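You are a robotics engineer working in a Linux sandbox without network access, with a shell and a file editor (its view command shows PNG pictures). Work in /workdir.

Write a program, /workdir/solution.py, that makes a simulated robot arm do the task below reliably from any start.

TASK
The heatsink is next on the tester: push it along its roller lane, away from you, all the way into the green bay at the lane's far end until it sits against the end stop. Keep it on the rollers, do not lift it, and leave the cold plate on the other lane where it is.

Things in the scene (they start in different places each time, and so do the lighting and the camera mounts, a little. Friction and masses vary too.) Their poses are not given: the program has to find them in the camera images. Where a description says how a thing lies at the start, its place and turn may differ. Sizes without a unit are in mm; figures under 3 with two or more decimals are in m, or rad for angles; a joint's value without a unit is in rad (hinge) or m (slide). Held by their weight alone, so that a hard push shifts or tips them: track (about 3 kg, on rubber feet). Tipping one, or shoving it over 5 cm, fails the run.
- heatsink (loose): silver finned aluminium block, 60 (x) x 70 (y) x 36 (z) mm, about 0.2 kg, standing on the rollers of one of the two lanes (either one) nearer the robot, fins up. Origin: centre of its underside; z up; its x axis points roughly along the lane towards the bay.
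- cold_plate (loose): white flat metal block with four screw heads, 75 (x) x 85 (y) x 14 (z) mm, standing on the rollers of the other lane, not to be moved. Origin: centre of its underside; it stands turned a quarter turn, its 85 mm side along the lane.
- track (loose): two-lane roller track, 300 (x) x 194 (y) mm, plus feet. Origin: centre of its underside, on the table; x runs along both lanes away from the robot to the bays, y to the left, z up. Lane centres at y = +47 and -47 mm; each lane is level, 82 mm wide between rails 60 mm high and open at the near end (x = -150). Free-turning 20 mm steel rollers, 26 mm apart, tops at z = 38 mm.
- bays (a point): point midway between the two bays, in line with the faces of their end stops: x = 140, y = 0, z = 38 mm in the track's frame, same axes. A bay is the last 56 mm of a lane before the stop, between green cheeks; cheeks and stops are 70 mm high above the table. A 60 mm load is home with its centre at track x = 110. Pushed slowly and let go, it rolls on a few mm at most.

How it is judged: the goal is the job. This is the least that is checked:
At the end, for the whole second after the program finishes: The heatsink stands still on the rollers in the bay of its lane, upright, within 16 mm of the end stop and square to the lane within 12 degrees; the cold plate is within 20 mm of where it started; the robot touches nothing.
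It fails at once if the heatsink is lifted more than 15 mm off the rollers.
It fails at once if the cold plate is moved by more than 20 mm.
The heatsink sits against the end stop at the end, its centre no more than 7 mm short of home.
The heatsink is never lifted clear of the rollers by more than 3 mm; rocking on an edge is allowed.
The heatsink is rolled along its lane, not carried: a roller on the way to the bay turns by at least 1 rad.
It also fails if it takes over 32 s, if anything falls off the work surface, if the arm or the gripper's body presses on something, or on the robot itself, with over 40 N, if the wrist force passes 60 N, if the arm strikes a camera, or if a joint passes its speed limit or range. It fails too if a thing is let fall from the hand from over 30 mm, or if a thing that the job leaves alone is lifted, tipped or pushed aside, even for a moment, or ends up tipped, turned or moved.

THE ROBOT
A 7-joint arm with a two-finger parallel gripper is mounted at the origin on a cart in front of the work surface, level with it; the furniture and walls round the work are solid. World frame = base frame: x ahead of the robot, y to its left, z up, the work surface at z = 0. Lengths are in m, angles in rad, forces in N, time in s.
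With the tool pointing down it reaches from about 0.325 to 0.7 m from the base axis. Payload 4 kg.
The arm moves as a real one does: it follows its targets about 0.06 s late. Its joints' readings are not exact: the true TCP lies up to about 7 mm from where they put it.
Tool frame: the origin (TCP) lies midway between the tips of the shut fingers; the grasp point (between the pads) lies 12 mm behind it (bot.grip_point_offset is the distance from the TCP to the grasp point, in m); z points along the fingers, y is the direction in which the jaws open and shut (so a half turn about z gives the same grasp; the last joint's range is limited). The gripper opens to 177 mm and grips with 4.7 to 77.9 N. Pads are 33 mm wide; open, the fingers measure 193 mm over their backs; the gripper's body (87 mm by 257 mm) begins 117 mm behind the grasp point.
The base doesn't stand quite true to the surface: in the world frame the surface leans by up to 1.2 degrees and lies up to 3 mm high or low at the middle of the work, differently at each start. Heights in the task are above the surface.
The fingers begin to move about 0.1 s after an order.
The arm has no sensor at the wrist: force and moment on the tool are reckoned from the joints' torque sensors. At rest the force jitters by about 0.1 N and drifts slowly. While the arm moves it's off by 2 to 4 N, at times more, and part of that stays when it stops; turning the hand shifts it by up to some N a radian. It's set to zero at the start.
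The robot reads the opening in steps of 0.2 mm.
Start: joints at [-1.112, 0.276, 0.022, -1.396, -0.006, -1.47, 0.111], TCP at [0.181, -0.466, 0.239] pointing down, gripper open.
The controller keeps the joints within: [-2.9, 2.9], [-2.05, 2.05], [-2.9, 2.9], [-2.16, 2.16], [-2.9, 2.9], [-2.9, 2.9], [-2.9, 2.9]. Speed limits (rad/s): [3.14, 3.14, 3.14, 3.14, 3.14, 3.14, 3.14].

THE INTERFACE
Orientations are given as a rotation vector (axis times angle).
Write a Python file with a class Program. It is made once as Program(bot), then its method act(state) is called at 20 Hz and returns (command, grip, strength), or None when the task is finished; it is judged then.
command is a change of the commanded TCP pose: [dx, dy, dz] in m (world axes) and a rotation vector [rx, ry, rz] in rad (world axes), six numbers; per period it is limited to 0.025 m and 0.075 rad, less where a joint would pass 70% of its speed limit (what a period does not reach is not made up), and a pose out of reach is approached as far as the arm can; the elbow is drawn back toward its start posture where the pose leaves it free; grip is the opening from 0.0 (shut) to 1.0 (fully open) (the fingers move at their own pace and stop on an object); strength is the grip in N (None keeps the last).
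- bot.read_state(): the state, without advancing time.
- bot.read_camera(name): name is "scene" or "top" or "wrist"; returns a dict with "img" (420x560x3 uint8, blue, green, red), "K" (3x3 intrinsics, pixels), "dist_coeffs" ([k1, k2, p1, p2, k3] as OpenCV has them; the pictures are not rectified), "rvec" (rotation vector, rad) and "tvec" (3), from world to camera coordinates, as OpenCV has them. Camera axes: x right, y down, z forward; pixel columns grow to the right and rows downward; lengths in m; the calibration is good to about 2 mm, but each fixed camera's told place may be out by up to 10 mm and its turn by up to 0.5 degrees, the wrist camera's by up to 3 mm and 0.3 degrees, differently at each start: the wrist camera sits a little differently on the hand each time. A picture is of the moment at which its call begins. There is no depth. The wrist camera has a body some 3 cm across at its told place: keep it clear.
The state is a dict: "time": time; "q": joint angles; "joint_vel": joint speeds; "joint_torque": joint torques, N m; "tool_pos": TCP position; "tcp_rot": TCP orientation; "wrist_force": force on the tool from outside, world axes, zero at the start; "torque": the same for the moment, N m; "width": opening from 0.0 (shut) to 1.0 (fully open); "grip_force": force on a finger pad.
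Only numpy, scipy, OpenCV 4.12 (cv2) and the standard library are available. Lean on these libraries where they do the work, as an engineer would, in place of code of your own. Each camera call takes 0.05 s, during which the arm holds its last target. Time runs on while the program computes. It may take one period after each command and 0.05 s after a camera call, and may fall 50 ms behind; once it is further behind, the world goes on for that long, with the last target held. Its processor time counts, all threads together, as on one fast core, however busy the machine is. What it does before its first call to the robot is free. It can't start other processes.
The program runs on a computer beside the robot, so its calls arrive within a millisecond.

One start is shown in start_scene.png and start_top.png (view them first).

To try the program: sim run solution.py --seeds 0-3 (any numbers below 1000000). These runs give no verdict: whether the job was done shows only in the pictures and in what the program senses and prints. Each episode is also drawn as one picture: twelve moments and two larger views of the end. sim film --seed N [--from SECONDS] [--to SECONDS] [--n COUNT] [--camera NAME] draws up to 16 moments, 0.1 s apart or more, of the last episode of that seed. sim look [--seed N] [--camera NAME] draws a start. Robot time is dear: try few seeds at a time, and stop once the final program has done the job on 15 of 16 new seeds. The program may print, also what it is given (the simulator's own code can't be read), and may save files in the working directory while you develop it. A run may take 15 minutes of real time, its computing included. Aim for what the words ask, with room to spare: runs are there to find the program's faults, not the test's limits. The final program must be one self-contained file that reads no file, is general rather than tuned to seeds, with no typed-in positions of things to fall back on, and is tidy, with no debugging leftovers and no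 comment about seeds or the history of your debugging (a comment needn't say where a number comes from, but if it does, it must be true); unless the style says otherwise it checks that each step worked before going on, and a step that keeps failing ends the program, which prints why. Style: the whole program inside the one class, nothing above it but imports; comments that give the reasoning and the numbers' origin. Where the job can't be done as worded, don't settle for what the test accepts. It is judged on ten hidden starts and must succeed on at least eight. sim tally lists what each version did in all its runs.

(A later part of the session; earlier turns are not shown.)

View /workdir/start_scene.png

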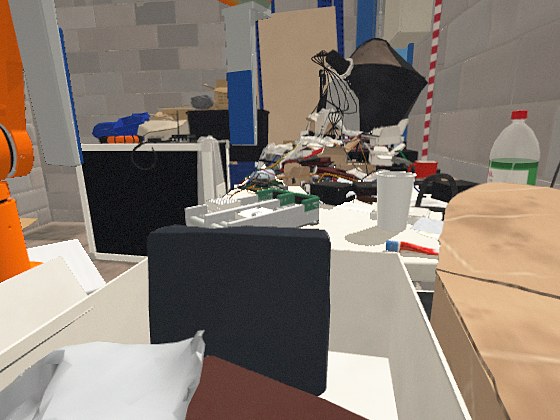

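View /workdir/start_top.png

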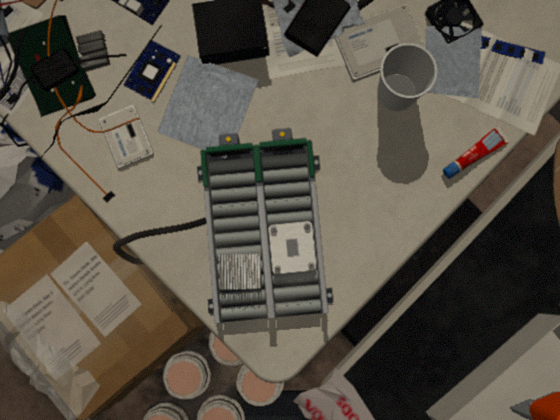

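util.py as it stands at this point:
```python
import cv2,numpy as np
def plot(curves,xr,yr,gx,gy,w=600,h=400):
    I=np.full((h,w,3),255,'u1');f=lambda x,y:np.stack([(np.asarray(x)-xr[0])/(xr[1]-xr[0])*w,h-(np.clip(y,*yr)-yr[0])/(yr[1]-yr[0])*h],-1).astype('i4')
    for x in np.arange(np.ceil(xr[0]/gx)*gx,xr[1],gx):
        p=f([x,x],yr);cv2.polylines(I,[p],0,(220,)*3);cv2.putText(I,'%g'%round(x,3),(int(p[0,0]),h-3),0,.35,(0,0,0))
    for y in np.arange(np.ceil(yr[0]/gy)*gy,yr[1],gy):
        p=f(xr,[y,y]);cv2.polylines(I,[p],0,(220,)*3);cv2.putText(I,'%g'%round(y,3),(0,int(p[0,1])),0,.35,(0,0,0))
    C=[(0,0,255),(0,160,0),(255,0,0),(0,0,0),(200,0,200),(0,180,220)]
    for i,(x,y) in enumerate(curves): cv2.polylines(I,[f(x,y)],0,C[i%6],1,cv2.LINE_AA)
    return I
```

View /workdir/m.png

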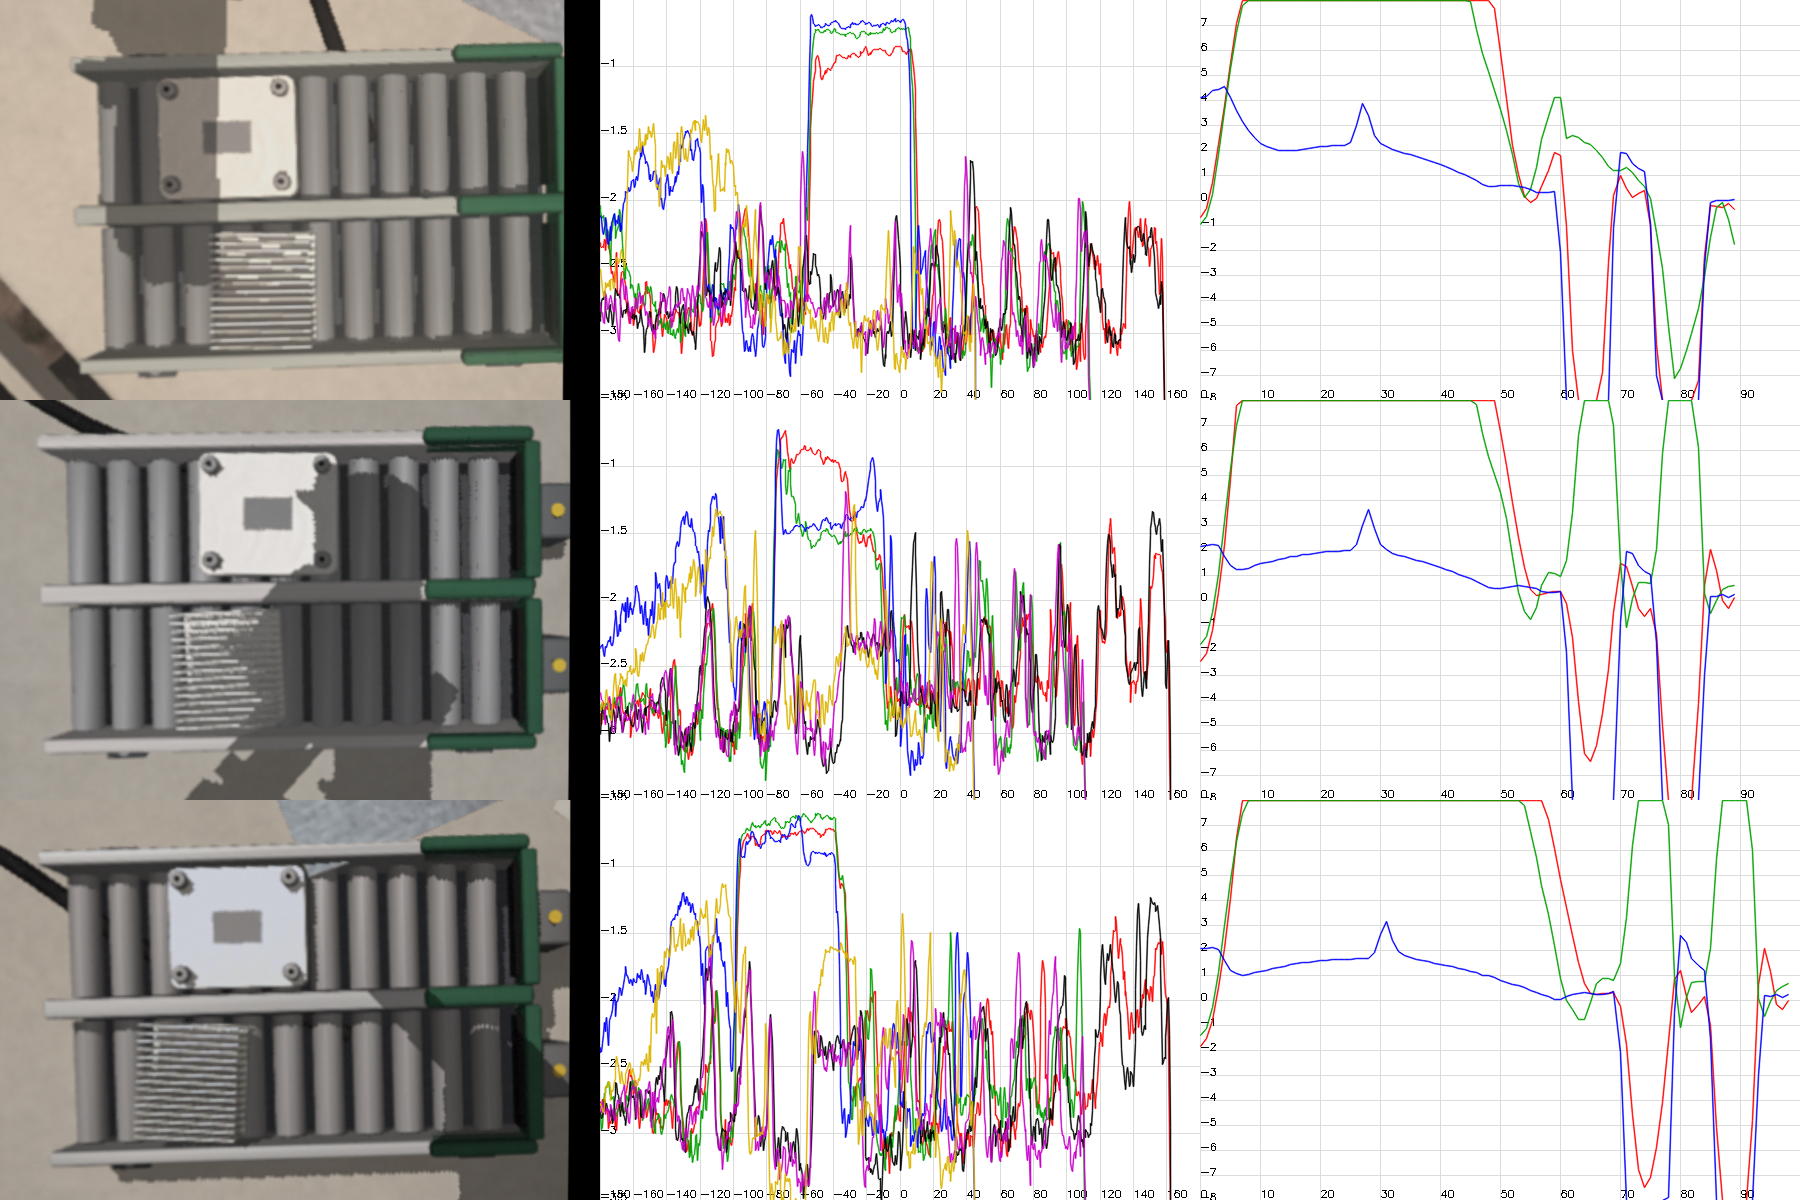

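```bash
cd /workdir; cat > solution.py <<'E'
import cv2
import numpy as np
from scipy.ndimage import gaussian_filter1d, median_filter, uniform_filter1d
from scipy.optimize import least_squares
from scipy.spatial.transform import Rotation


class Program:
    """Push the heatsink along its roller lane until it meets the end stop.

    1. The top camera finds the green bays, an "E" seen from above. Its told
       pose can put them 2 cm out, so that serves only to aim the wrist camera.
    2. The wrist camera measures the track and tells the heatsink by its fins.
       It rides on the hand, so most of the arm's own position error cancels.
    3. The nearly shut fingers go down behind the heatsink and push it with
       their edges, slowly at the end, until the stop is felt.
    4. The hand withdraws and the wrist camera checks the gap to the stop.

    Lengths are in m. Points are in the track's frame unless named "world";
    self.track is that frame's (x, y, z, yaw) in the world.
    """

    DT = 0.05

    # From the task's description.
    LANE_Y = 0.047
    ROLLER_TOP = 0.038
    BAY_TOP = 0.070
    BAY_START = 0.084
    STOP_FACE = 0.140
    SINK_LENGTH = 0.060
    SINK_TOP = ROLLER_TOP + 0.036
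    HALF_PAD = 0.0165
    FULL_OPENING = 0.177

    # Measured in wrist pictures: the outline of the green parts, the fins' pitch.
    BAY_HALF_WIDTH = 0.098
    STOP_BACK = 0.152
    FIN_PITCH = 0.00485

    # Fingers 20 mm apart bear on two points, which keeps the load square, and
    # at 36 mm over their backs they leave 23 mm to each rail.
    PUSH_OPENING = 0.020
    # The height is good to about 10 mm (camera mount 3, lean of the surface 5
    # over the lane, fit 2), so the tips ride 15 mm above the rollers, which is
    # still 21 mm below the fins' tops.
    PUSH_Z = ROLLER_TOP + 0.015
    HOVER_Z = SINK_TOP + 0.040
    STANDOFF = 0.015
    # TCP places from which the wrist camera (77 mm ahead of the TCP, 225 mm
    # above it) sees the whole track, and the bays from closer by.
    SURVEY_POINT = (0.020, 0.0, 0.260)
    CHECK_POINT = (0.040, 0.0, 0.160)

    PUSH_SPEED = 0.040
    CREEP_SPEED = 0.008
    # Creeping starts this far before the expected touch and gives up this far
    # after it: twice what the camera's mount errors (3 mm, 0.3 deg) add up to.
    TOUCH_WINDOW = 0.010
    # Forces are changes from a recent reading. Both limits lie above the 2 to
    # 4 N error in motion and below what shifts 3 kg on rubber feet (some 20 N).
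    TOUCH_FORCE = 5.0
    BLOCKED_FORCE = 10.0
    # Half of the 7 mm that the task allows; the rest is for measuring error.
    HOME_GAP = 0.0035
    # A short second push with its check must still end within the 32 s.
    LAST_START = 21.0

    def __init__(self, bot):
        self.bot = bot
        self.state = None
        self.track = None
        self.grip = 1.0
        self.steps = self.job()

    def act(self, state):
        self.state = state
        try:
            command = next(self.steps, None)
        except RuntimeError as error:
            print(f"Stopped: {error}")
            return None
        return None if command is None else (command, self.grip, 20.0)

    # ---------------------------------------------------------------- the job

    def job(self):
        """The task as a generator of one command per period."""
        self.track = yield from self.look("top", self.find_track)

        # The fingers stay open, and so out of the picture, for the survey.
        yield from self.move(self.SURVEY_POINT, 0.25)
        lane, rear = yield from self.look("wrist", self.survey)
        self.grip = self.PUSH_OPENING / self.FULL_OPENING

        while True:
            start = yield from self.get_behind(lane, rear)
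            outcome = yield from self.push(start)
            yield from self.withdraw()

            yield from self.move(self.CHECK_POINT, 0.15)
            lane, rear = yield from self.look("wrist", self.survey)
            gap = self.STOP_FACE - self.SINK_LENGTH - rear
            report = f"{outcome}; the heatsink is {gap * 1000:.1f} mm from the stop"
            if gap < self.HOME_GAP:
                print(f"Done: {report}")
                return
            if self.state["time"] > self.LAST_START:
                raise RuntimeError(f"{report}, with no time to push again")
            print(f"Pushing again: {report}")

    def get_behind(self, lane, rear):
        """Lower the fingers into the lane behind the heatsink; return their place."""
        behind = self.STANDOFF + self.HALF_PAD
        yield from self.move((rear - behind, lane, self.HOVER_Z), 0.20)
        yield from self.await_fingers()

        # From here the rear edge is seen almost from above, so an error in the
        # height no longer shifts it.
        rear = yield from self.look("wrist", lambda view: self.confirm_rear(view, lane, rear))
        start = (rear - behind, lane, self.PUSH_Z)
        if not (yield from self.move(start, 0.06, guarded=True)):
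            yield from self.move((*start[:2], self.HOVER_Z), 0.10)
            raise RuntimeError("the fingers met something on the way down")
        return start

    def push(self, start):
        """Advance along the lane until the stop is felt; return how it ended."""
        touch_x = self.STOP_FACE - self.SINK_LENGTH - self.HALF_PAD
        axes = self.track_axes()
        speed, resistances = 0.0, []
        # Enough periods for the whole way at push speed and 6 s of creeping.
        for _ in range(int(((touch_x - start[0]) / self.PUSH_SPEED + 6.0) / self.DT)):
            tcp = self.tcp()
            left = touch_x - tcp[0]
            if left < -self.TOUCH_WINDOW:
                return "no stop was felt"

            # The force's error depends on the motion, so the reference is the
            # reading of 0.5 to 1.5 s ago, when the arm moved much as it does now.
            resistances.append(-axes[:, 0] @ self.state["wrist_force"])
            rise = resistances[-1] - np.median(resistances[-30:-10] or resistances[:1])
            if left < self.TOUCH_WINDOW and rise > self.TOUCH_FORCE:
                return "the stop was felt"
            if rise > self.BLOCKED_FORCE:
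                return "the push was blocked"

            # Gentle changes of speed keep the load from rolling on ahead.
            wanted = self.CREEP_SPEED + 1.5 * max(left - self.TOUCH_WINDOW, 0.0)
            speed = min(wanted, self.PUSH_SPEED, speed + 0.05 * self.DT)
            step = 0.1 * (np.array(start) - tcp)
            step[0] = speed * self.DT
            yield np.r_[axes @ step, np.zeros(3)]
        return "the arm made no headway"

    def withdraw(self):
        """Back off before rising, so that the fingers cannot drag the load up."""
        x, y, z = self.tcp()
        yield from self.move((x - 0.010, y, z), 0.04)
        yield from self.move((x - 0.014, y, self.HOVER_Z), 0.12)

    # ----------------------------------------------------------------- motion

    def track_axes(self):
        return Rotation.from_euler("z", self.track[3]).as_matrix()

    def to_world(self, points):
        return np.asarray(points) @ self.track_axes().T + self.track[:3]

    def tcp(self):
        return (self.state["tool_pos"] - self.track[:3]) @ self.track_axes()

    def move(self, point, speed, guarded=False):
        """Go straight to a point, tool down and jaws across the lane.

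        Returns False if a guarded move was cut short by contact.
        """
        goal = self.to_world(point)
        attitude = Rotation.from_euler("ZX", [self.track[3], np.pi])
        shift = goal - self.state["tool_pos"]
        turn = (attitude * Rotation.from_rotvec(self.state["tcp_rot"]).inv()).as_rotvec()
        free_force = self.state["wrist_force"][2]

        def touched():
            return guarded and self.state["wrist_force"][2] - free_force > self.BLOCKED_FORCE

        # A cosine profile peaks at pi/2 times its mean speed; turns peak at 1 rad/s.
        duration = max(np.linalg.norm(shift) / speed, np.linalg.norm(turn), 0.2) * np.pi / 2
        phase = np.linspace(0.0, np.pi, int(duration / self.DT) + 2)
        for share in np.diff(-np.cos(phase) / 2):
            if touched():
                return False
            yield share * np.r_[shift, turn]

        # Let the arm's 0.06 s lag run out, then trim what remains.
        for _ in range(2):
            yield np.zeros(6)
        for _ in range(30):
            if touched():
                return False
            error = goal - self.state["tool_pos"]
            if np.linalg.norm(error) < 0.002:
                return True
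            yield np.r_[0.15 * error, np.zeros(3)]
        raise RuntimeError(f"the arm stays {np.linalg.norm(error) * 1000:.0f} mm off its goal")

    def await_fingers(self):
        for _ in range(40):
            if abs(self.state["width"] - self.grip) * self.FULL_OPENING < 0.003:
                return
            yield np.zeros(6)
        raise RuntimeError("the fingers do not reach their pushing width")

    # ----------------------------------------------------------------- vision

    def look(self, camera, measure):
        """Measure in a fresh picture, with three tries; measure raises LookupError."""
        for _ in range(3):
            for _ in range(3):
                yield np.zeros(6)
            try:
                result = measure(self.bot.read_camera(camera))
            except LookupError as error:
                reason = error
                continue
            yield np.zeros(6)
            return result
        raise RuntimeError(f"{camera} camera: {reason}")

    @staticmethod
    def sample(view, world):
        """The picture's colours at a 2-D array of world points."""
        rotation = Rotation.from_rotvec(np.ravel(view["rvec"])).as_matrix()
        rays = world @ rotation.T + np.ravel(view["tvec"])
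        # OpenCV's own projectPoints also builds a Jacobian, too slow for whole
        # grids; these cameras' distortion is radial only.
        flat = rays[..., :2] / rays[..., 2:]
        k1, k2, _, _, k3 = np.ravel(view["dist_coeffs"])
        flat *= np.polyval([k3, k2, k1, 1.0], (flat ** 2).sum(-1, keepdims=True))
        K = np.asarray(view["K"])
        pixels = (flat * np.diag(K)[:2] + K[:2, 2]).astype(np.float32)
        return cv2.remap(view["img"].astype(np.float32), pixels, None, cv2.INTER_LINEAR)

    @staticmethod
    def grid(xs, ys, z):
        return np.stack(np.meshgrid(xs, ys, [z], indexing="ij"), -1)[:, :, 0]

    @staticmethod
    def greenness(colours):
        """0 to 1. A ratio, so shadows matter little: bays give over 0.25, greys under 0.1."""
        blue, green, red = np.moveaxis(colours, -1, 0)
        ratio = (green - np.maximum(blue, red)) / (green + 10.0)
        return np.clip((ratio - 0.10) / 0.15, 0.0, 1.0)

    def match_bays(self, view, centre, reach, yaws):
        """The track's pose, by matching the E within reach of a world (x, y)."""
        cell, half = 0.003, 38
        bay_x = (self.BAY_START + self.STOP_BACK) / 2
        span = np.arange(-reach - half * cell, reach + half * cell, cell)
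        xs, ys = centre[0] + span, centre[1] + span
        colours = self.sample(view, self.grid(xs, ys, self.BAY_TOP))
        green = self.greenness(cv2.GaussianBlur(colours, (0, 0), 0.7))

        offsets = np.arange(-half, half + 1) * cell
        patch = self.grid(offsets, offsets, 0.0)
        best_score, best_pose = 0.0, None
        for yaw in yaws:
            axes = Rotation.from_euler("z", yaw).as_matrix()
            local = patch @ axes
            x, y = local[..., 0] + bay_x, np.abs(local[..., 1])
            outline = (x > self.BAY_START) & (x < self.STOP_BACK) & (y < self.BAY_HALF_WIDTH)
            lanes = (x < self.STOP_FACE) & (np.abs(y - self.LANE_Y) < 0.041)
            shape = (outline & ~lanes).astype(np.float32)
            # Green round the E counts against it: circuit boards are green too.
            template = cv2.GaussianBlur(shape, (0, 0), 0.8)
            scores = cv2.matchTemplate(green, template, cv2.TM_CCOEFF) / shape.sum()
            _, score, _, (j, i) = cv2.minMaxLoc(scores)
            if score > best_score:
                origin = np.array([xs[i + half], ys[j + half], 0.0]) - bay_x * axes[:, 0]
                best_score, best_pose = score, np.r_[origin, yaw]
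        # The bays score 0.7 to 0.8.
        if best_score < 0.45:
            raise LookupError("the green bays are not in sight")
        return best_pose

    def find_track(self, view):
        """Search all that the arm reaches ahead, for lanes that lead away from it."""
        return self.match_bays(view, (0.55, 0.0), 0.40, np.radians(np.arange(-90, 91, 3)))

    def fit_outline(self, view):
        """Refine the track's pose on the outer top edges of the cheeks and stops.

        The camera stands inside that outline, so no side face widens it, and
        its apparent width gives the height.
        """
        along, across = np.linspace(0.095, 0.138, 15), np.linspace(0.015, 0.080, 15)
        points, normals = [], []
        for side in (1, -1):
            points += [(x, side * self.BAY_HALF_WIDTH, self.BAY_TOP) for x in along]
            normals += [(0, side, 0)] * len(along)
            points += [(self.STOP_BACK, side * y, self.BAY_TOP) for y in across]
            normals += [(1, 0, 0)] * len(across)
        points, normals = np.array(points), np.array(normals)

        # Walk inwards across each edge to the first green.
        walk = np.arange(0.012, -0.012, -0.0002)
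        lines = self.to_world(points[:, None] + walk[:, None] * normals[:, None])
        green = self.greenness(self.sample(view, lines)) > 0.5
        found = green.any(1) & ~green[:, 0]
        if found.reshape(4, -1).mean(1).min() < 0.5:
            raise LookupError("part of the bays' outline is missing")
        eye = -Rotation.from_rotvec(np.ravel(view["rvec"])).inv().apply(np.ravel(view["tvec"]))
        rays = lines[found, green.argmax(1)[found]] - eye

        def misfit(pose):
            hits = eye + rays * (pose[2] + self.BAY_TOP - eye[2]) / rays[:, 2:]
            local = Rotation.from_euler("z", -pose[3]).apply(hits - pose[:3])
            return ((local - points[found]) * normals[found]).sum(1) * 1000

        fit = least_squares(misfit, self.track, loss="soft_l1", f_scale=0.5)
        # The surface and the arm's error together allow about 15 mm of height.
        if np.median(np.abs(fit.fun)) > 1.0 or abs(fit.x[2]) > 0.020:
            raise LookupError("the bays' outline does not fit the track")
        return fit.x

    def find_fins(self, view, lane, x_from, x_to):
        """(Share of a heatsink's length that shows fins, x of their rear end) in a lane.

        Fins are the only stripes that run along the lane: the rollers' run
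        across it and the cold plate has none. The rear end is the one to
        measure, as the camera is ahead of it and sees only its top edge.
        """
        cell = 0.0005
        xs, ys = np.arange(x_from, x_to, cell), np.arange(-0.024, 0.024, cell)
        colours = self.sample(view, self.to_world(self.grid(xs, lane + ys, self.SINK_TOP)))
        # In log brightness a shadow is only an offset.
        shade = np.log(colours.mean(-1) + 5.0)
        ripple = shade - gaussian_filter1d(shade, self.FIN_PITCH / cell, axis=1)
        window = np.hanning(len(ys))
        wave = window * np.exp(2j * np.pi * ys / self.FIN_PITCH) / window.sum()
        # The median drops thin things, such as the ragged edge of a shadow.
        strength = median_filter(np.abs(ripple @ wave), int(0.008 / cell) + 1)

        finned = strength > self.FIN_STRENGTH
        length = int(self.SINK_LENGTH / cell)
        share = np.convolve(finned, np.ones(length) / length, "valid")
        first = share.argmax()
        return share[first], xs[first + finned[first:].argmax()]

    FIN_STRENGTH = 0.008

    def survey(self, view):
        """Update the track's pose; return the y of the heatsink's lane and its rear x."""
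        bays = self.to_world(((self.BAY_START + self.STOP_BACK) / 2, 0.0, 0.0))
        yaws = self.track[3] + np.radians(np.arange(-6, 7, 1.5))
        self.track = self.match_bays(view, bays, 0.04, yaws)
        self.track = self.fit_outline(view)

        lanes = (self.LANE_Y, -self.LANE_Y)
        seen = [(lane, *self.find_fins(view, lane, -0.160, 0.150)) for lane in lanes]
        heatsinks = [(lane, rear) for lane, share, rear in seen if share > 0.8]
        if len(heatsinks) != 1:
            raise LookupError(f"fins are seen in {len(heatsinks)} lanes, not in one")
        return heatsinks[0]

    def confirm_rear(self, view, lane, expected):
        share, rear = self.find_fins(view, lane, expected - 0.015, expected + 0.080)
        if share < 0.8 or abs(rear - expected) > 0.012:
            raise LookupError("the heatsink is not where it was surveyed")
        return rear
E
cat > t4.py <<'E'
import cv2,numpy as np,pickle,glob,time
from solution import *
from util import *
np.set_printoptions(precision=4,suppress=True,linewidth=150)
O=[pickle.load(open(f,'rb')) for f in sorted(glob.glob('d/w*.pkl'))]
rows=[]
for o in O:
    p=Program(None);t=time.process_time();p.track=p.find_track(o['top']);print(p.track,time.process_time()-t)
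    v=o['w'][0][0]
    try: t=time.process_time();print(p.survey(v),p.track,time.process_time()-t)
    except LookupError as e: print(e);continue
    xs=np.arange(-.17,.19,.00025);ys=np.arange(.11,-.11,-.00025)
    I=p.sample(v,p.to_world(p.grid(xs,ys,.07))).transpose(1,0,2).astype('u1').copy()
    for x in (-.15,.084,.14,.152): cv2.line(I,(int((x+.17)*4000),0),(int((x+.17)*4000),900),(0,0,255))
    for y in (-.098,-.088,-.047,-.006,.006,.047,.088,.098): cv2.line(I,(0,int((.11-y)*4000)),(1500,int((.11-y)*4000)),(0,0,255))
    rows.append(I)
    for v,_ in o['w']:
        r=p.find_fins(v,-.047,-.16,.15);print(r,p.find_fins(v,.047,-.16,.15))
        s=np.log(p.sample(v,p.to_world(p.grid(r[1]+np.arange(.005,.05,.001),-.047+np.arange(-.024,.024,.0005),.074))).mean(-1)+5);s-=s.mean(1,keepdims=True)
        F=np.abs(np.fft.rfft(s*np.hanning(s.shape[1]),4096)).mean(0);F[:200]=0;print('pitch',.5*4096/F.argmax(),F.max()/48)
cv2.imwrite('m.png',np.vstack(rows))
E
python3 t4.py
```

View /workdir/m.png

```text
[ 0.5722 -0.1032  0.      0.0524] 0.10735554299999994
the green bays are not in sight
[ 0.563  -0.1023  0.     -0.8378] 0.09697803399999994
the green bays are not in sight
[ 0.6053 -0.033   0.     -0.733 ] 0.09677437500000008
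the green bays are not in sight
Traceback (most recent call last):
  File "/workdir/t4.py", line 21, in <module>
    cv2.imwrite('m.png',np.vstack(rows))
                        ~~~~~~~~~^^^^^^
ValueError: need at least one array to concatenate
```

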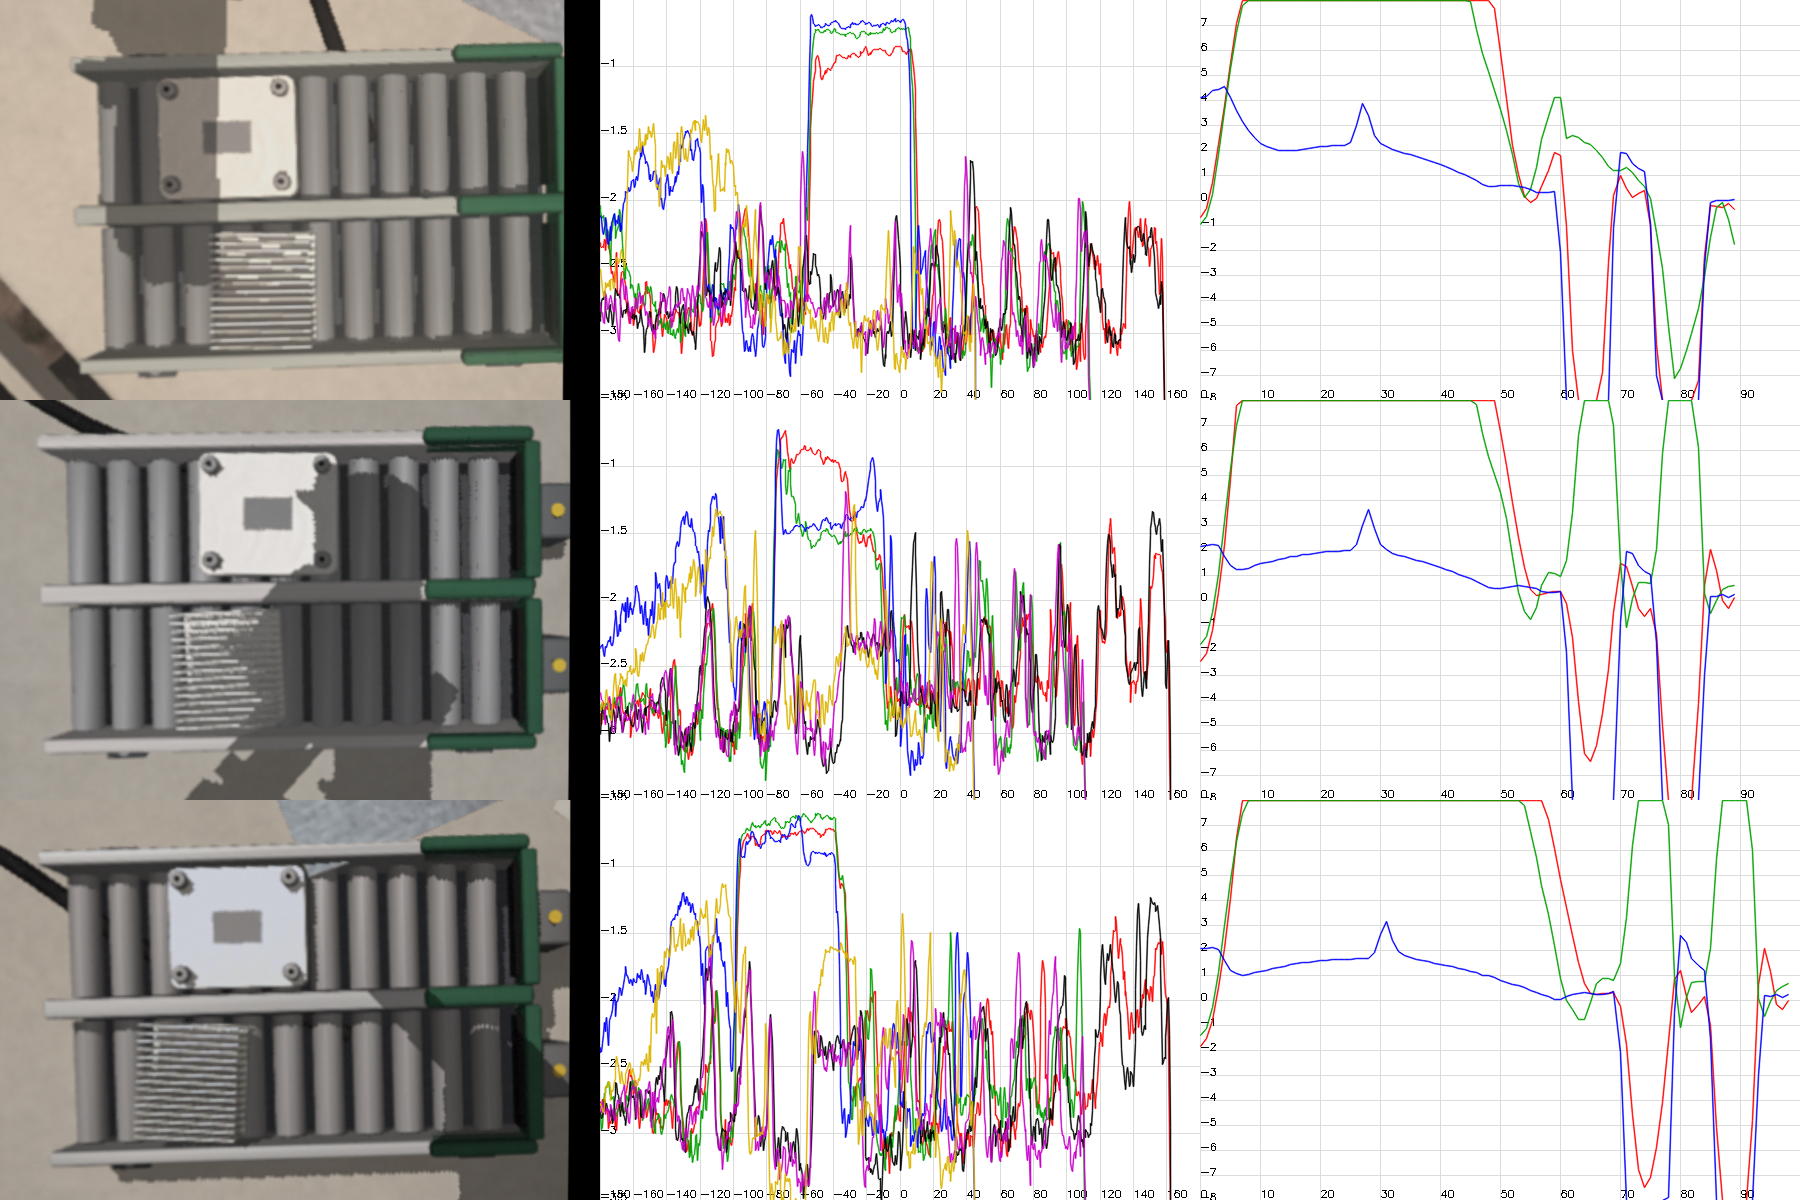

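```bash
cd /workdir; cat > t5.py <<'E'
import cv2,numpy as np,pickle,glob,time
O=[pickle.load(open(f,'rb')) for f in sorted(glob.glob('d/w*.pkl'))]
r=[]
for o in O:
    I=o['w'][0][0]['img'].astype('f4');b,g,rr=np.moveaxis(I,-1,0);q=(g-np.maximum(b,rr))/(g+10)
    m=q>.1;print(np.percentile(q[m],[10,50,90]),np.median(I[m],0));r.append(np.clip(q*600,0,255)[:200])
    I=o['top']['img'].astype('f4');b,g,rr=np.moveaxis(cv2.GaussianBlur(I,(0,0),1),-1,0);q=(g-np.maximum(b,rr))/(g+10)
    I=I[90:220,200:420];q=q[90:220,200:420];m=q>.1;print(' top',np.percentile(q[m],[10,50,90]),np.median(I[m],0))
cv2.imwrite('m.png',np.hstack(r))
E
python3 t5.py
```

View /workdir/m.png

```text
[0.12698413 0.208      0.22950819] [ 78. 101.  68.]
 top [0.15993497 0.32442272 0.36539999] [38. 64. 27.]
[0.15555556 0.20212767 0.21505377] [62. 81. 47.]
 top [0.14312792 0.27676338 0.32151403] [32. 51. 21.]
[0.14893617 0.20930232 0.2264151 ] [43. 56. 34.]
 top [0.15474999 0.29435793 0.3340497 ] [33. 54. 21.]
[ WARN:0@0.068] global loadsave.cpp:1063 imwrite_ Unsupported depth image for selected encoder is fallbacked to CV_8U.
```

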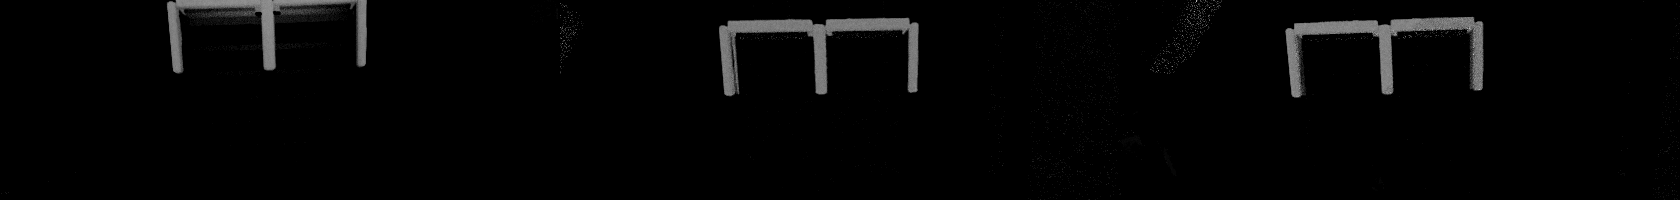

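```bash
cd /workdir; sed -i 's/(ratio - 0.10) \/ 0.15/(ratio - 0.06) \/ 0.10/; s/bays give over 0.25, greys under 0.1/bays give 0.2 to 0.35, greys about 0/' solution.py; python3 t4.py
```

View /workdir/m.png

```text
[ 0.5722 -0.1032  0.      0.0524] 0.09960892600000004
(-0.047, np.float64(-0.08099999999999993)) [ 0.5831 -0.1058 -0.0099  0.0497] 0.05817874300000003
(np.float64(0.9999999999999998), np.float64(-0.08099999999999993)) (np.float64(0.016666666666666666), np.float64(-0.05749999999999991))
pitch 4.84160756501182 0.08015813020357347
(np.float64(0.9999999999999998), np.float64(-0.07149999999999992)) (np.float64(0.25833333333333336), np.float64(-0.060499999999999915))
pitch 4.88782816229117 0.16410700267232428
(np.float64(0.9999999999999998), np.float64(-0.06449999999999992)) (np.float64(0.9999999999999998), np.float64(-0.16))
pitch 4.946859903381642 0.1902595824428952
[ 0.563  -0.1023  0.     -0.8378] 0.4133586989999998
(-0.047, np.float64(-0.07249999999999993)) [ 0.5662 -0.0961 -0.0062 -0.8275] 0.045498266000000065
(np.float64(0.9999999999999998), np.float64(-0.07249999999999993)) (np.float64(0.15833333333333335), np.float64(0.007000000000000145))
pitch 4.8530805687203795 0.10467003133048397
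(np.float64(0.9999999999999998), np.float64(-0.07249999999999993)) (np.float64(0.0), np.float64(-0.16))
pitch 4.7407407407407405 0.050119604528754386
(np.float64(0.9999999999999998), np.float64(-0.16)) (np.float64(0.9249999999999998), np.float64(-0.159))
pitch 10.24 0.08362768500381325
[ 0.6053 -0.033   0.     -0.733 ] 0.3639147409999999
(-0.047, np.float64(-0.09749999999999995)) [ 0.6048 -0.0241 -0.0098 -0.758 ] 0.08340660100000008
(np.float64(0.9999999999999998), np.float64(-0.09749999999999995)) (np.float64(0.14166666666666666), np.float64(-0.13949999999999999))
pitch 4.84160756501182 0.17018824689193957
(np.float64(0.9999999999999998), np.float64(-0.09749999999999995)) (np.float64(0.3416666666666669), np.float64(-0.01049999999999987))
pitch 4.876190476190477 0.20955177725413418
(np.float64(0.9999999999999998), np.float64(-0.16)) (np.float64(0.9999999999999998), np.float64(-0.153))
pitch 10.24 0.06575455774777336
```

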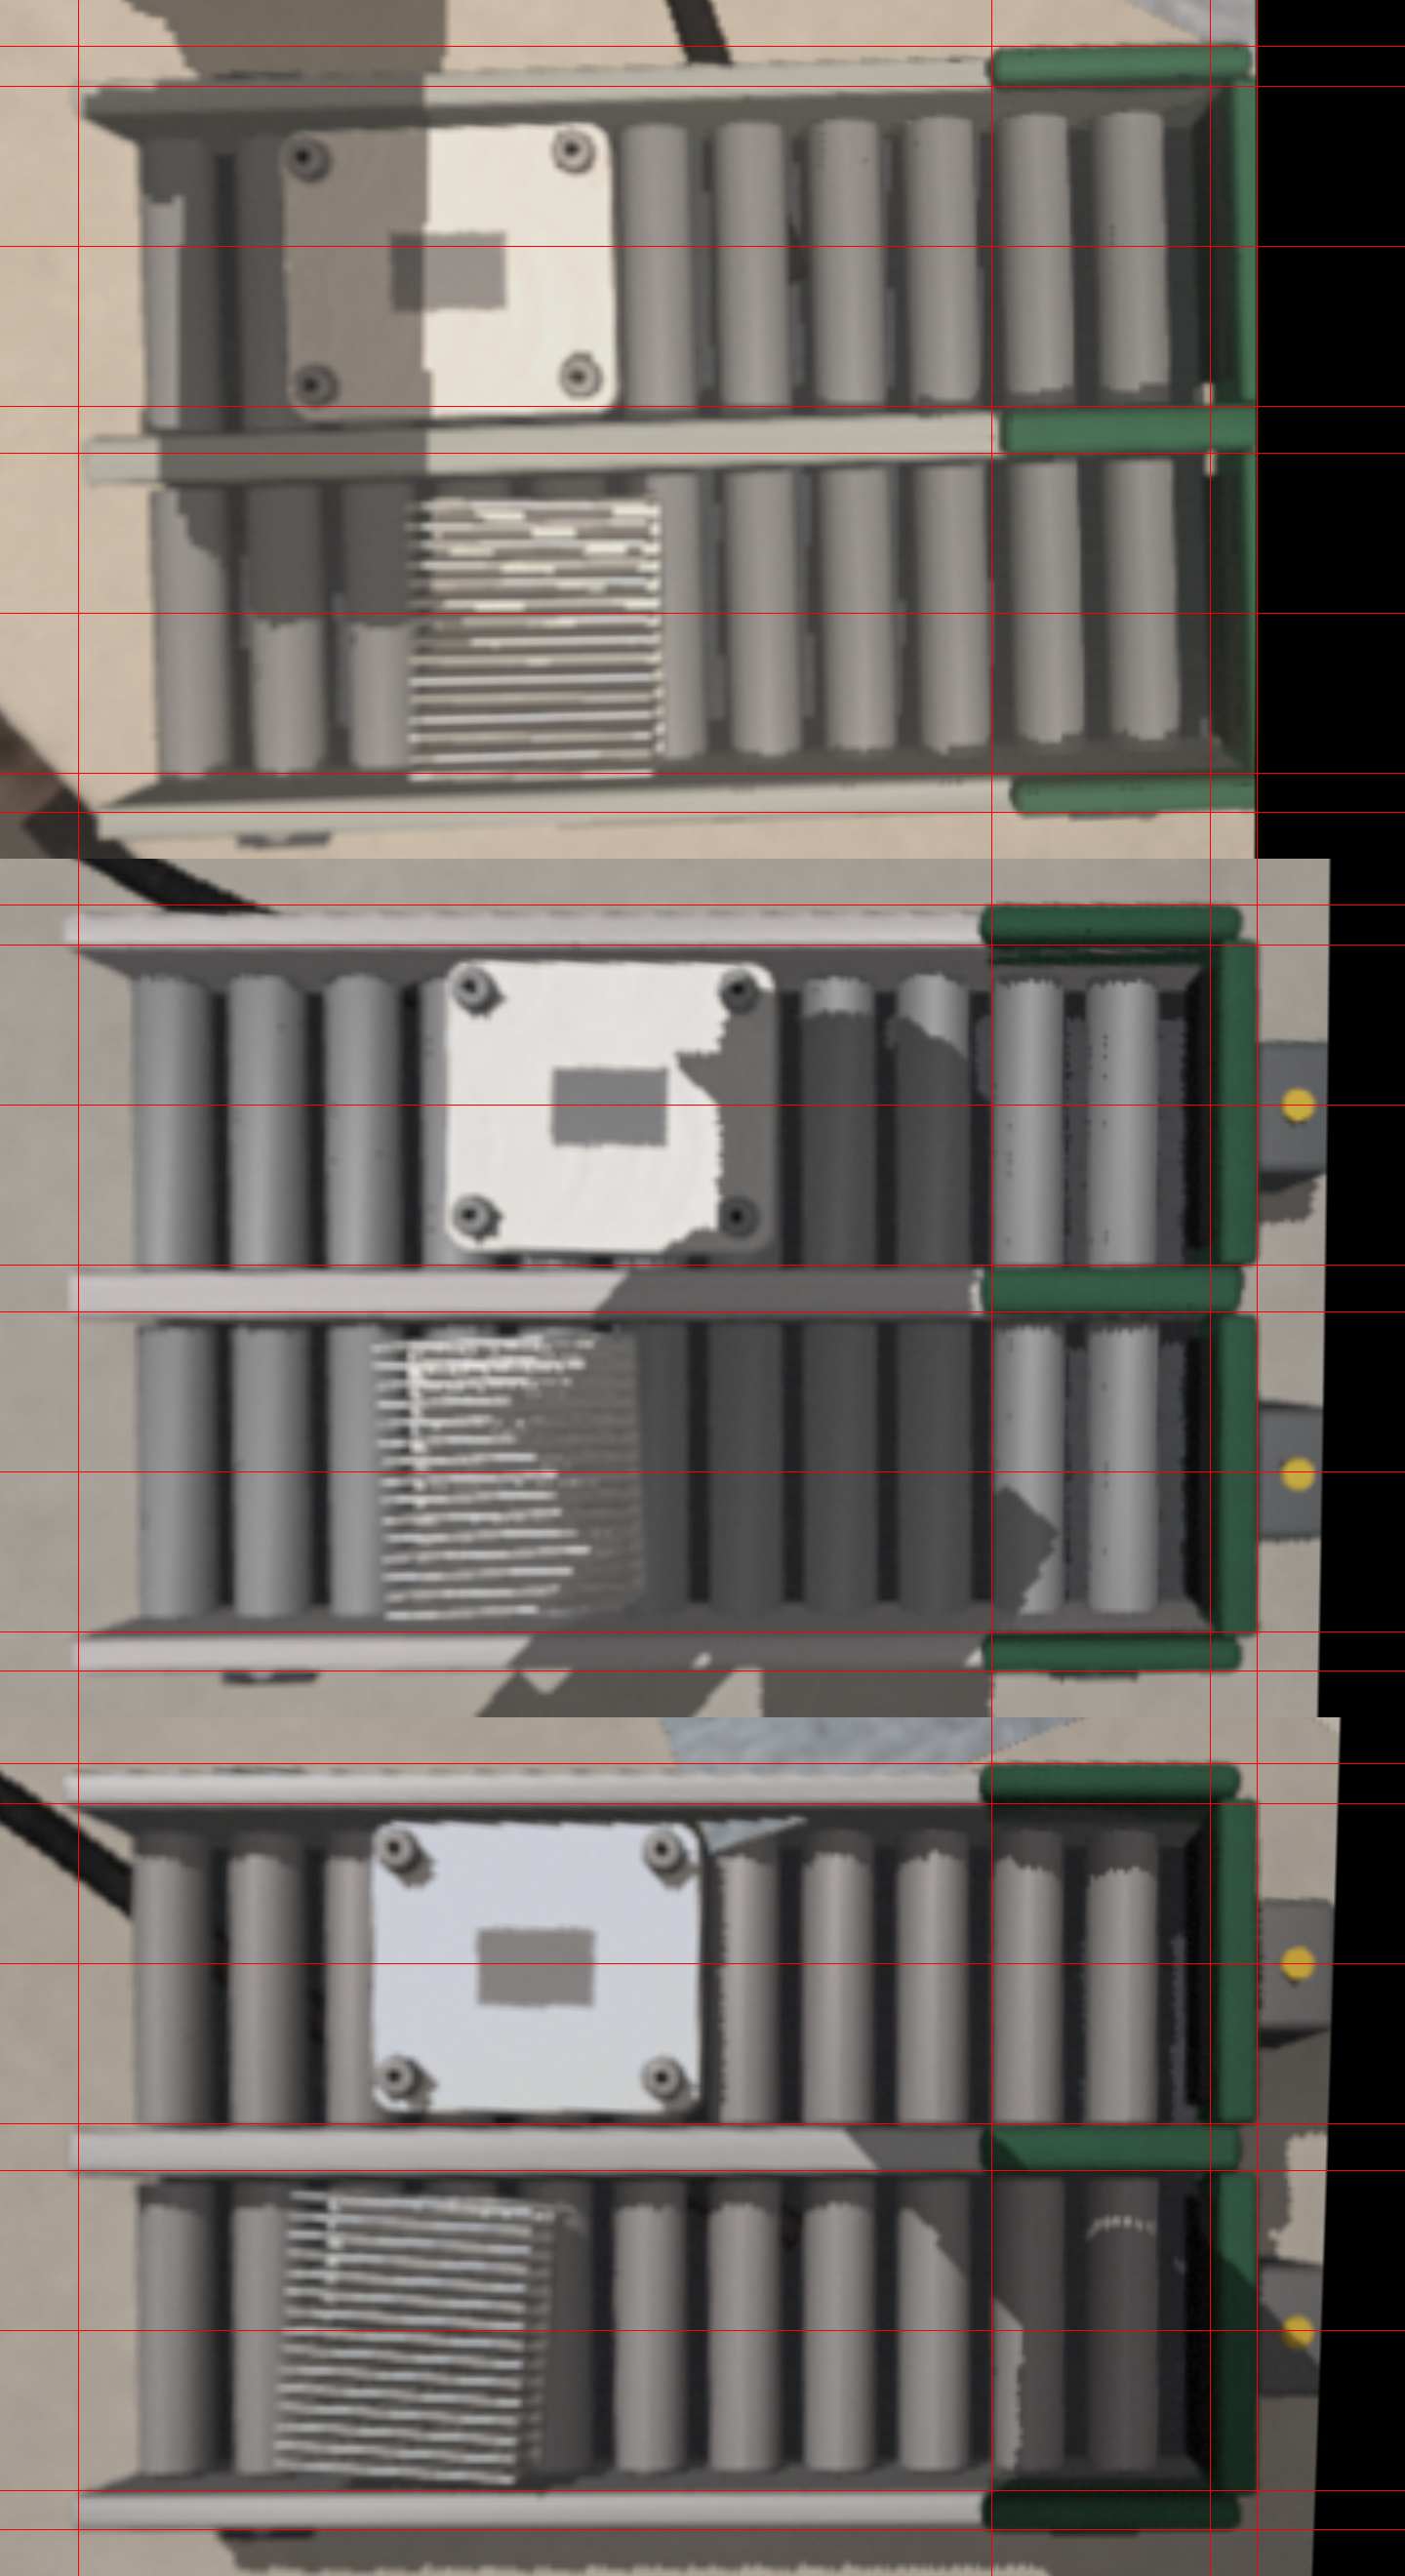

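```bash
cd /workdir; python3 - <<'E'
s=open('solution.py').read()
def rep(a,b):
    global s
    assert s.count(a)==1,a
    s=s.replace(a,b)
rep('''    BAY_HALF_WIDTH = 0.098
    STOP_BACK = 0.152
    FIN_PITCH = 0.00485
''','''    BAY_HALF_WIDTH = 0.096
    STOP_BACK = 0.150
    FIN_PITCH = 0.0048
    # Ripple in log brightness: fins give about 0.02 in shadow and 0.1 in light.
    FIN_STRENGTH = 0.008
''')
rep("    FIN_STRENGTH = 0.008\n\n    def survey","    def survey")
rep('''    # TCP places from which the wrist camera (77 mm ahead of the TCP, 225 mm
    # above it) sees the whole track, and the bays from closer by.
    SURVEY_POINT = (0.020, 0.0, 0.260)
    CHECK_POINT = (0.040, 0.0, 0.160)
''','''    # From here the wrist camera (77 mm ahead of the TCP, 225 mm above it,
    # tilted back by 13 deg) sees the whole track.
    SURVEY_POINT = (0.030, 0.0, 0.260)
''')
rep('''        # The fingers stay open, and so out of the picture, for the survey.
        yield from self.move(self.SURVEY_POINT, 0.25)
        lane, rear = yield from self.look("wrist", self.survey)
        self.grip = self.PUSH_OPENING / self.FULL_OPENING

''','''        lane, rear = yield from self.inspect()

''')
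rep('''        self.track = yield from self.look("top", self.find_track)

''','''        self.track = yield from self.look("top", self.find_track)
''')
rep('''            yield from self.move(self.CHECK_POINT, 0.15)
            lane, rear = yield from self.look("wrist", self.survey)
''','''            lane, rear = yield from self.inspect()
''')
rep('''    def get_behind(self, lane, rear):
        """Lower the fingers into the lane behind the heatsink; return their place."""
''','''    def inspect(self):
        """Survey the track from above, the fingers open so that they hide nothing."""
        self.grip = 1.0
        yield from self.move(self.SURVEY_POINT, 0.30)
        yield from self.await_fingers()
        return (yield from self.look("wrist", self.survey))

    def get_behind(self, lane, rear):
        """Lower the fingers into the lane behind the heatsink; return their place."""
        self.grip = self.PUSH_OPENING / self.FULL_OPENING
''')
rep("the fingers do not reach their pushing width","the fingers do not reach the width ordered")
rep('''at a 2-D array of world points."""''','''at a 2-D array of world points; 0 outside it."""''')
rep('''        green = self.greenness(self.sample(view, lines)) > 0.5
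        found = green.any(1) & ~green[:, 0]
''','''        colours = self.sample(view, lines)
        green = self.greenness(colours) > 0.5
        in_picture = colours[:, 0].any(-1)
        found = in_picture & green.any(1) & ~green[:, 0]
''')
open('solution.py','w').write(s)
E
cat > mkdev.py <<'E'
import sys
s=open('solution.py').read().replace('class Program:','class Base:')
s+='''
import pickle,time
PROBE=%s
class Program(Base):
    def __init__(s,bot):
        super().__init__(bot);s.log=[];s.views=[];np.set_printoptions(precision=4,suppress=True,legacy='1.25')
    def act(s,st):
        r=super().act(st);s.log.append((st,r,s.track))
        if r is None:
            f='d/r%%d.pkl'%%time.time_ns();print(f);pickle.dump((s.log,s.views),open(f,'wb'))
        return r
    def look(s,cam,m):
        def mm(v):
            s.views.append((cam,v,s.track,s.state))
            try:r=m(v)
            except LookupError as e: print('retry',e);raise
            print('%%.2f'%%s.state['time'],cam,r,s.track);return r
        return (yield from super().look(cam,mm))
    def push(s,start):
        if PROBE:
            for i in range(5): yield np.zeros(6)
            F=[]
            for i in range(70):
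                F.append(s.state['wrist_force'][2])
                if i>8 and F[-1]-F[-8]>4: break
                yield np.array([0,0,-.0005,0,0,0])
            print('PROBE z',s.tcp(),np.round(F[-6:],1));yield from s.move(start,.04)
        r=yield from super().push(start);print('%%.2f'%%s.state['time'],r,s.tcp());return r
'''%(len(sys.argv)>1)
open('dev.py','w').write(s)
E
python3 mkdev.py probe; sim run dev.py --seeds 3-5
```

```text
seed 3: ran (20.76 s, 0.06 s of it while the program computed)
  peaks (forces smoothed over 0.04 s; joint_speed as a share of its limit): {'wrist_N': 7.7, 'joint_speed': 0.21}
  printed:
    0.15 top [ 0.55   -0.0697  0.     -0.2618] None
    3.86 wrist (-0.047, -0.05249999999999991) [ 0.5593 -0.0532  0.0012 -0.2786]
    5.71 wrist -0.052499999999999894 [ 0.5593 -0.0532  0.0012 -0.2786]
    PROBE z [-0.083  -0.0469  0.0315] [-0.9 -2.1 -2.5 -1.8  1.5  3.8]
    16.21 the stop was felt [ 0.0592 -0.0483  0.0529]
    retry fins are seen in 2 lanes, not in one
    retry fins are seen in 2 lanes, not in one
    retry fins are seen in 2 lanes, not in one
    Stopped: wrist camera: fins are seen in 2 lanes, not in one
    d/r1799221300782449212.pkl
seed 4: ran (28.95 s, 0.05 s of it while the program computed)
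  peaks (forces smoothed over 0.04 s; joint_speed as a share of its limit): {'wrist_N': 7.57, 'joint_speed': 0.23}
  printed:
    0.15 top [ 0.5653 -0.1733  0.     -0.7854] None
    3.55 wrist (-0.047, -0.0414999999999999) [ 0.582  -0.1755  0.0002 -0.76  ]
    5.45 wrist -0.041999999999999885 [ 0.582  -0.1755  0.0002 -0.76  ]
    PROBE z [-0.0722 -0.0465  0.0414] [-1.2 -0.9 -0.4  0.4  2.2  5.4]
    14.40 the stop was felt [ 0.0588 -0.0474  0.0529]
    17.20 wrist (-0.047, 0.0760000000000002) [ 0.582  -0.1759  0.0002 -0.7597]
    Pushing again: the stop was felt; the heatsink is 4.0 mm from the stop
    18.80 wrist 0.07550000000000022 [ 0.582  -0.1759  0.0002 -0.7597]
    PROBE z [ 0.0442 -0.0474  0.0404] [0.4 0.6 1.  2.9 5.  6.7]
    24.75 the stop was felt [ 0.0586 -0.0472  0.0527]
    27.55 wrist (-0.047, 0.0765000000000002) [ 0.582  -0.1758  0.0001 -0.7599]
    Done: the stop was felt; the heatsink is 3.5 mm from the stop
    d/r1799221318101413580.pkl
seed 5: ran (30.8 s, 0.05 s of it while the program computed)
  peaks (forces smoothed over 0.04 s; joint_speed as a share of its limit): {'wrist_N': 7.44, 'joint_speed': 0.2}
  printed:
    0.15 top [ 0.5529 -0.1623  0.     -0.576 ] None
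    3.45 wrist (0.047, -0.11499999999999996) [ 0.5663 -0.159  -0.0026 -0.5689]
    5.65 wrist -0.11649999999999994 [ 0.5663 -0.159  -0.0026 -0.5689]
    PROBE z [-0.1467  0.0476  0.04  ] [0.9 0.2 0.6 2.2 4.6 8.1]
    16.30 the stop was felt [0.0563 0.0466 0.0529]
    19.00 wrist (0.047, 0.0760000000000002) [ 0.5664 -0.1591 -0.0035 -0.5682]
    Pushing again: the stop was felt; the heatsink is 4.0 mm from the stop
    20.60 wrist 0.07550000000000022 [ 0.5664 -0.1591 -0.0035 -0.5682]
    PROBE z [0.0443 0.0468 0.0386] [-0.3 -0.1  0.4  1.6  3.5  5.6]
    26.60 the stop was felt [0.0562 0.0466 0.0525]
    29.40 wrist (0.047, 0.0755000000000002) [ 0.5666 -0.1591 -0.0034 -0.5686]
    Stopped: the stop was felt; the heatsink is 4.5 mm from the stop, with no time to push again
    d/r1799221322343570774.pkl
seed 3 drawn, picture: /workdir/pics/film_7_3.png
seed 4 drawn, picture: /workdir/pics/film_7_4.png
seed 5 drawn, picture: /workdir/pics/film_7_5.png
3 run
```

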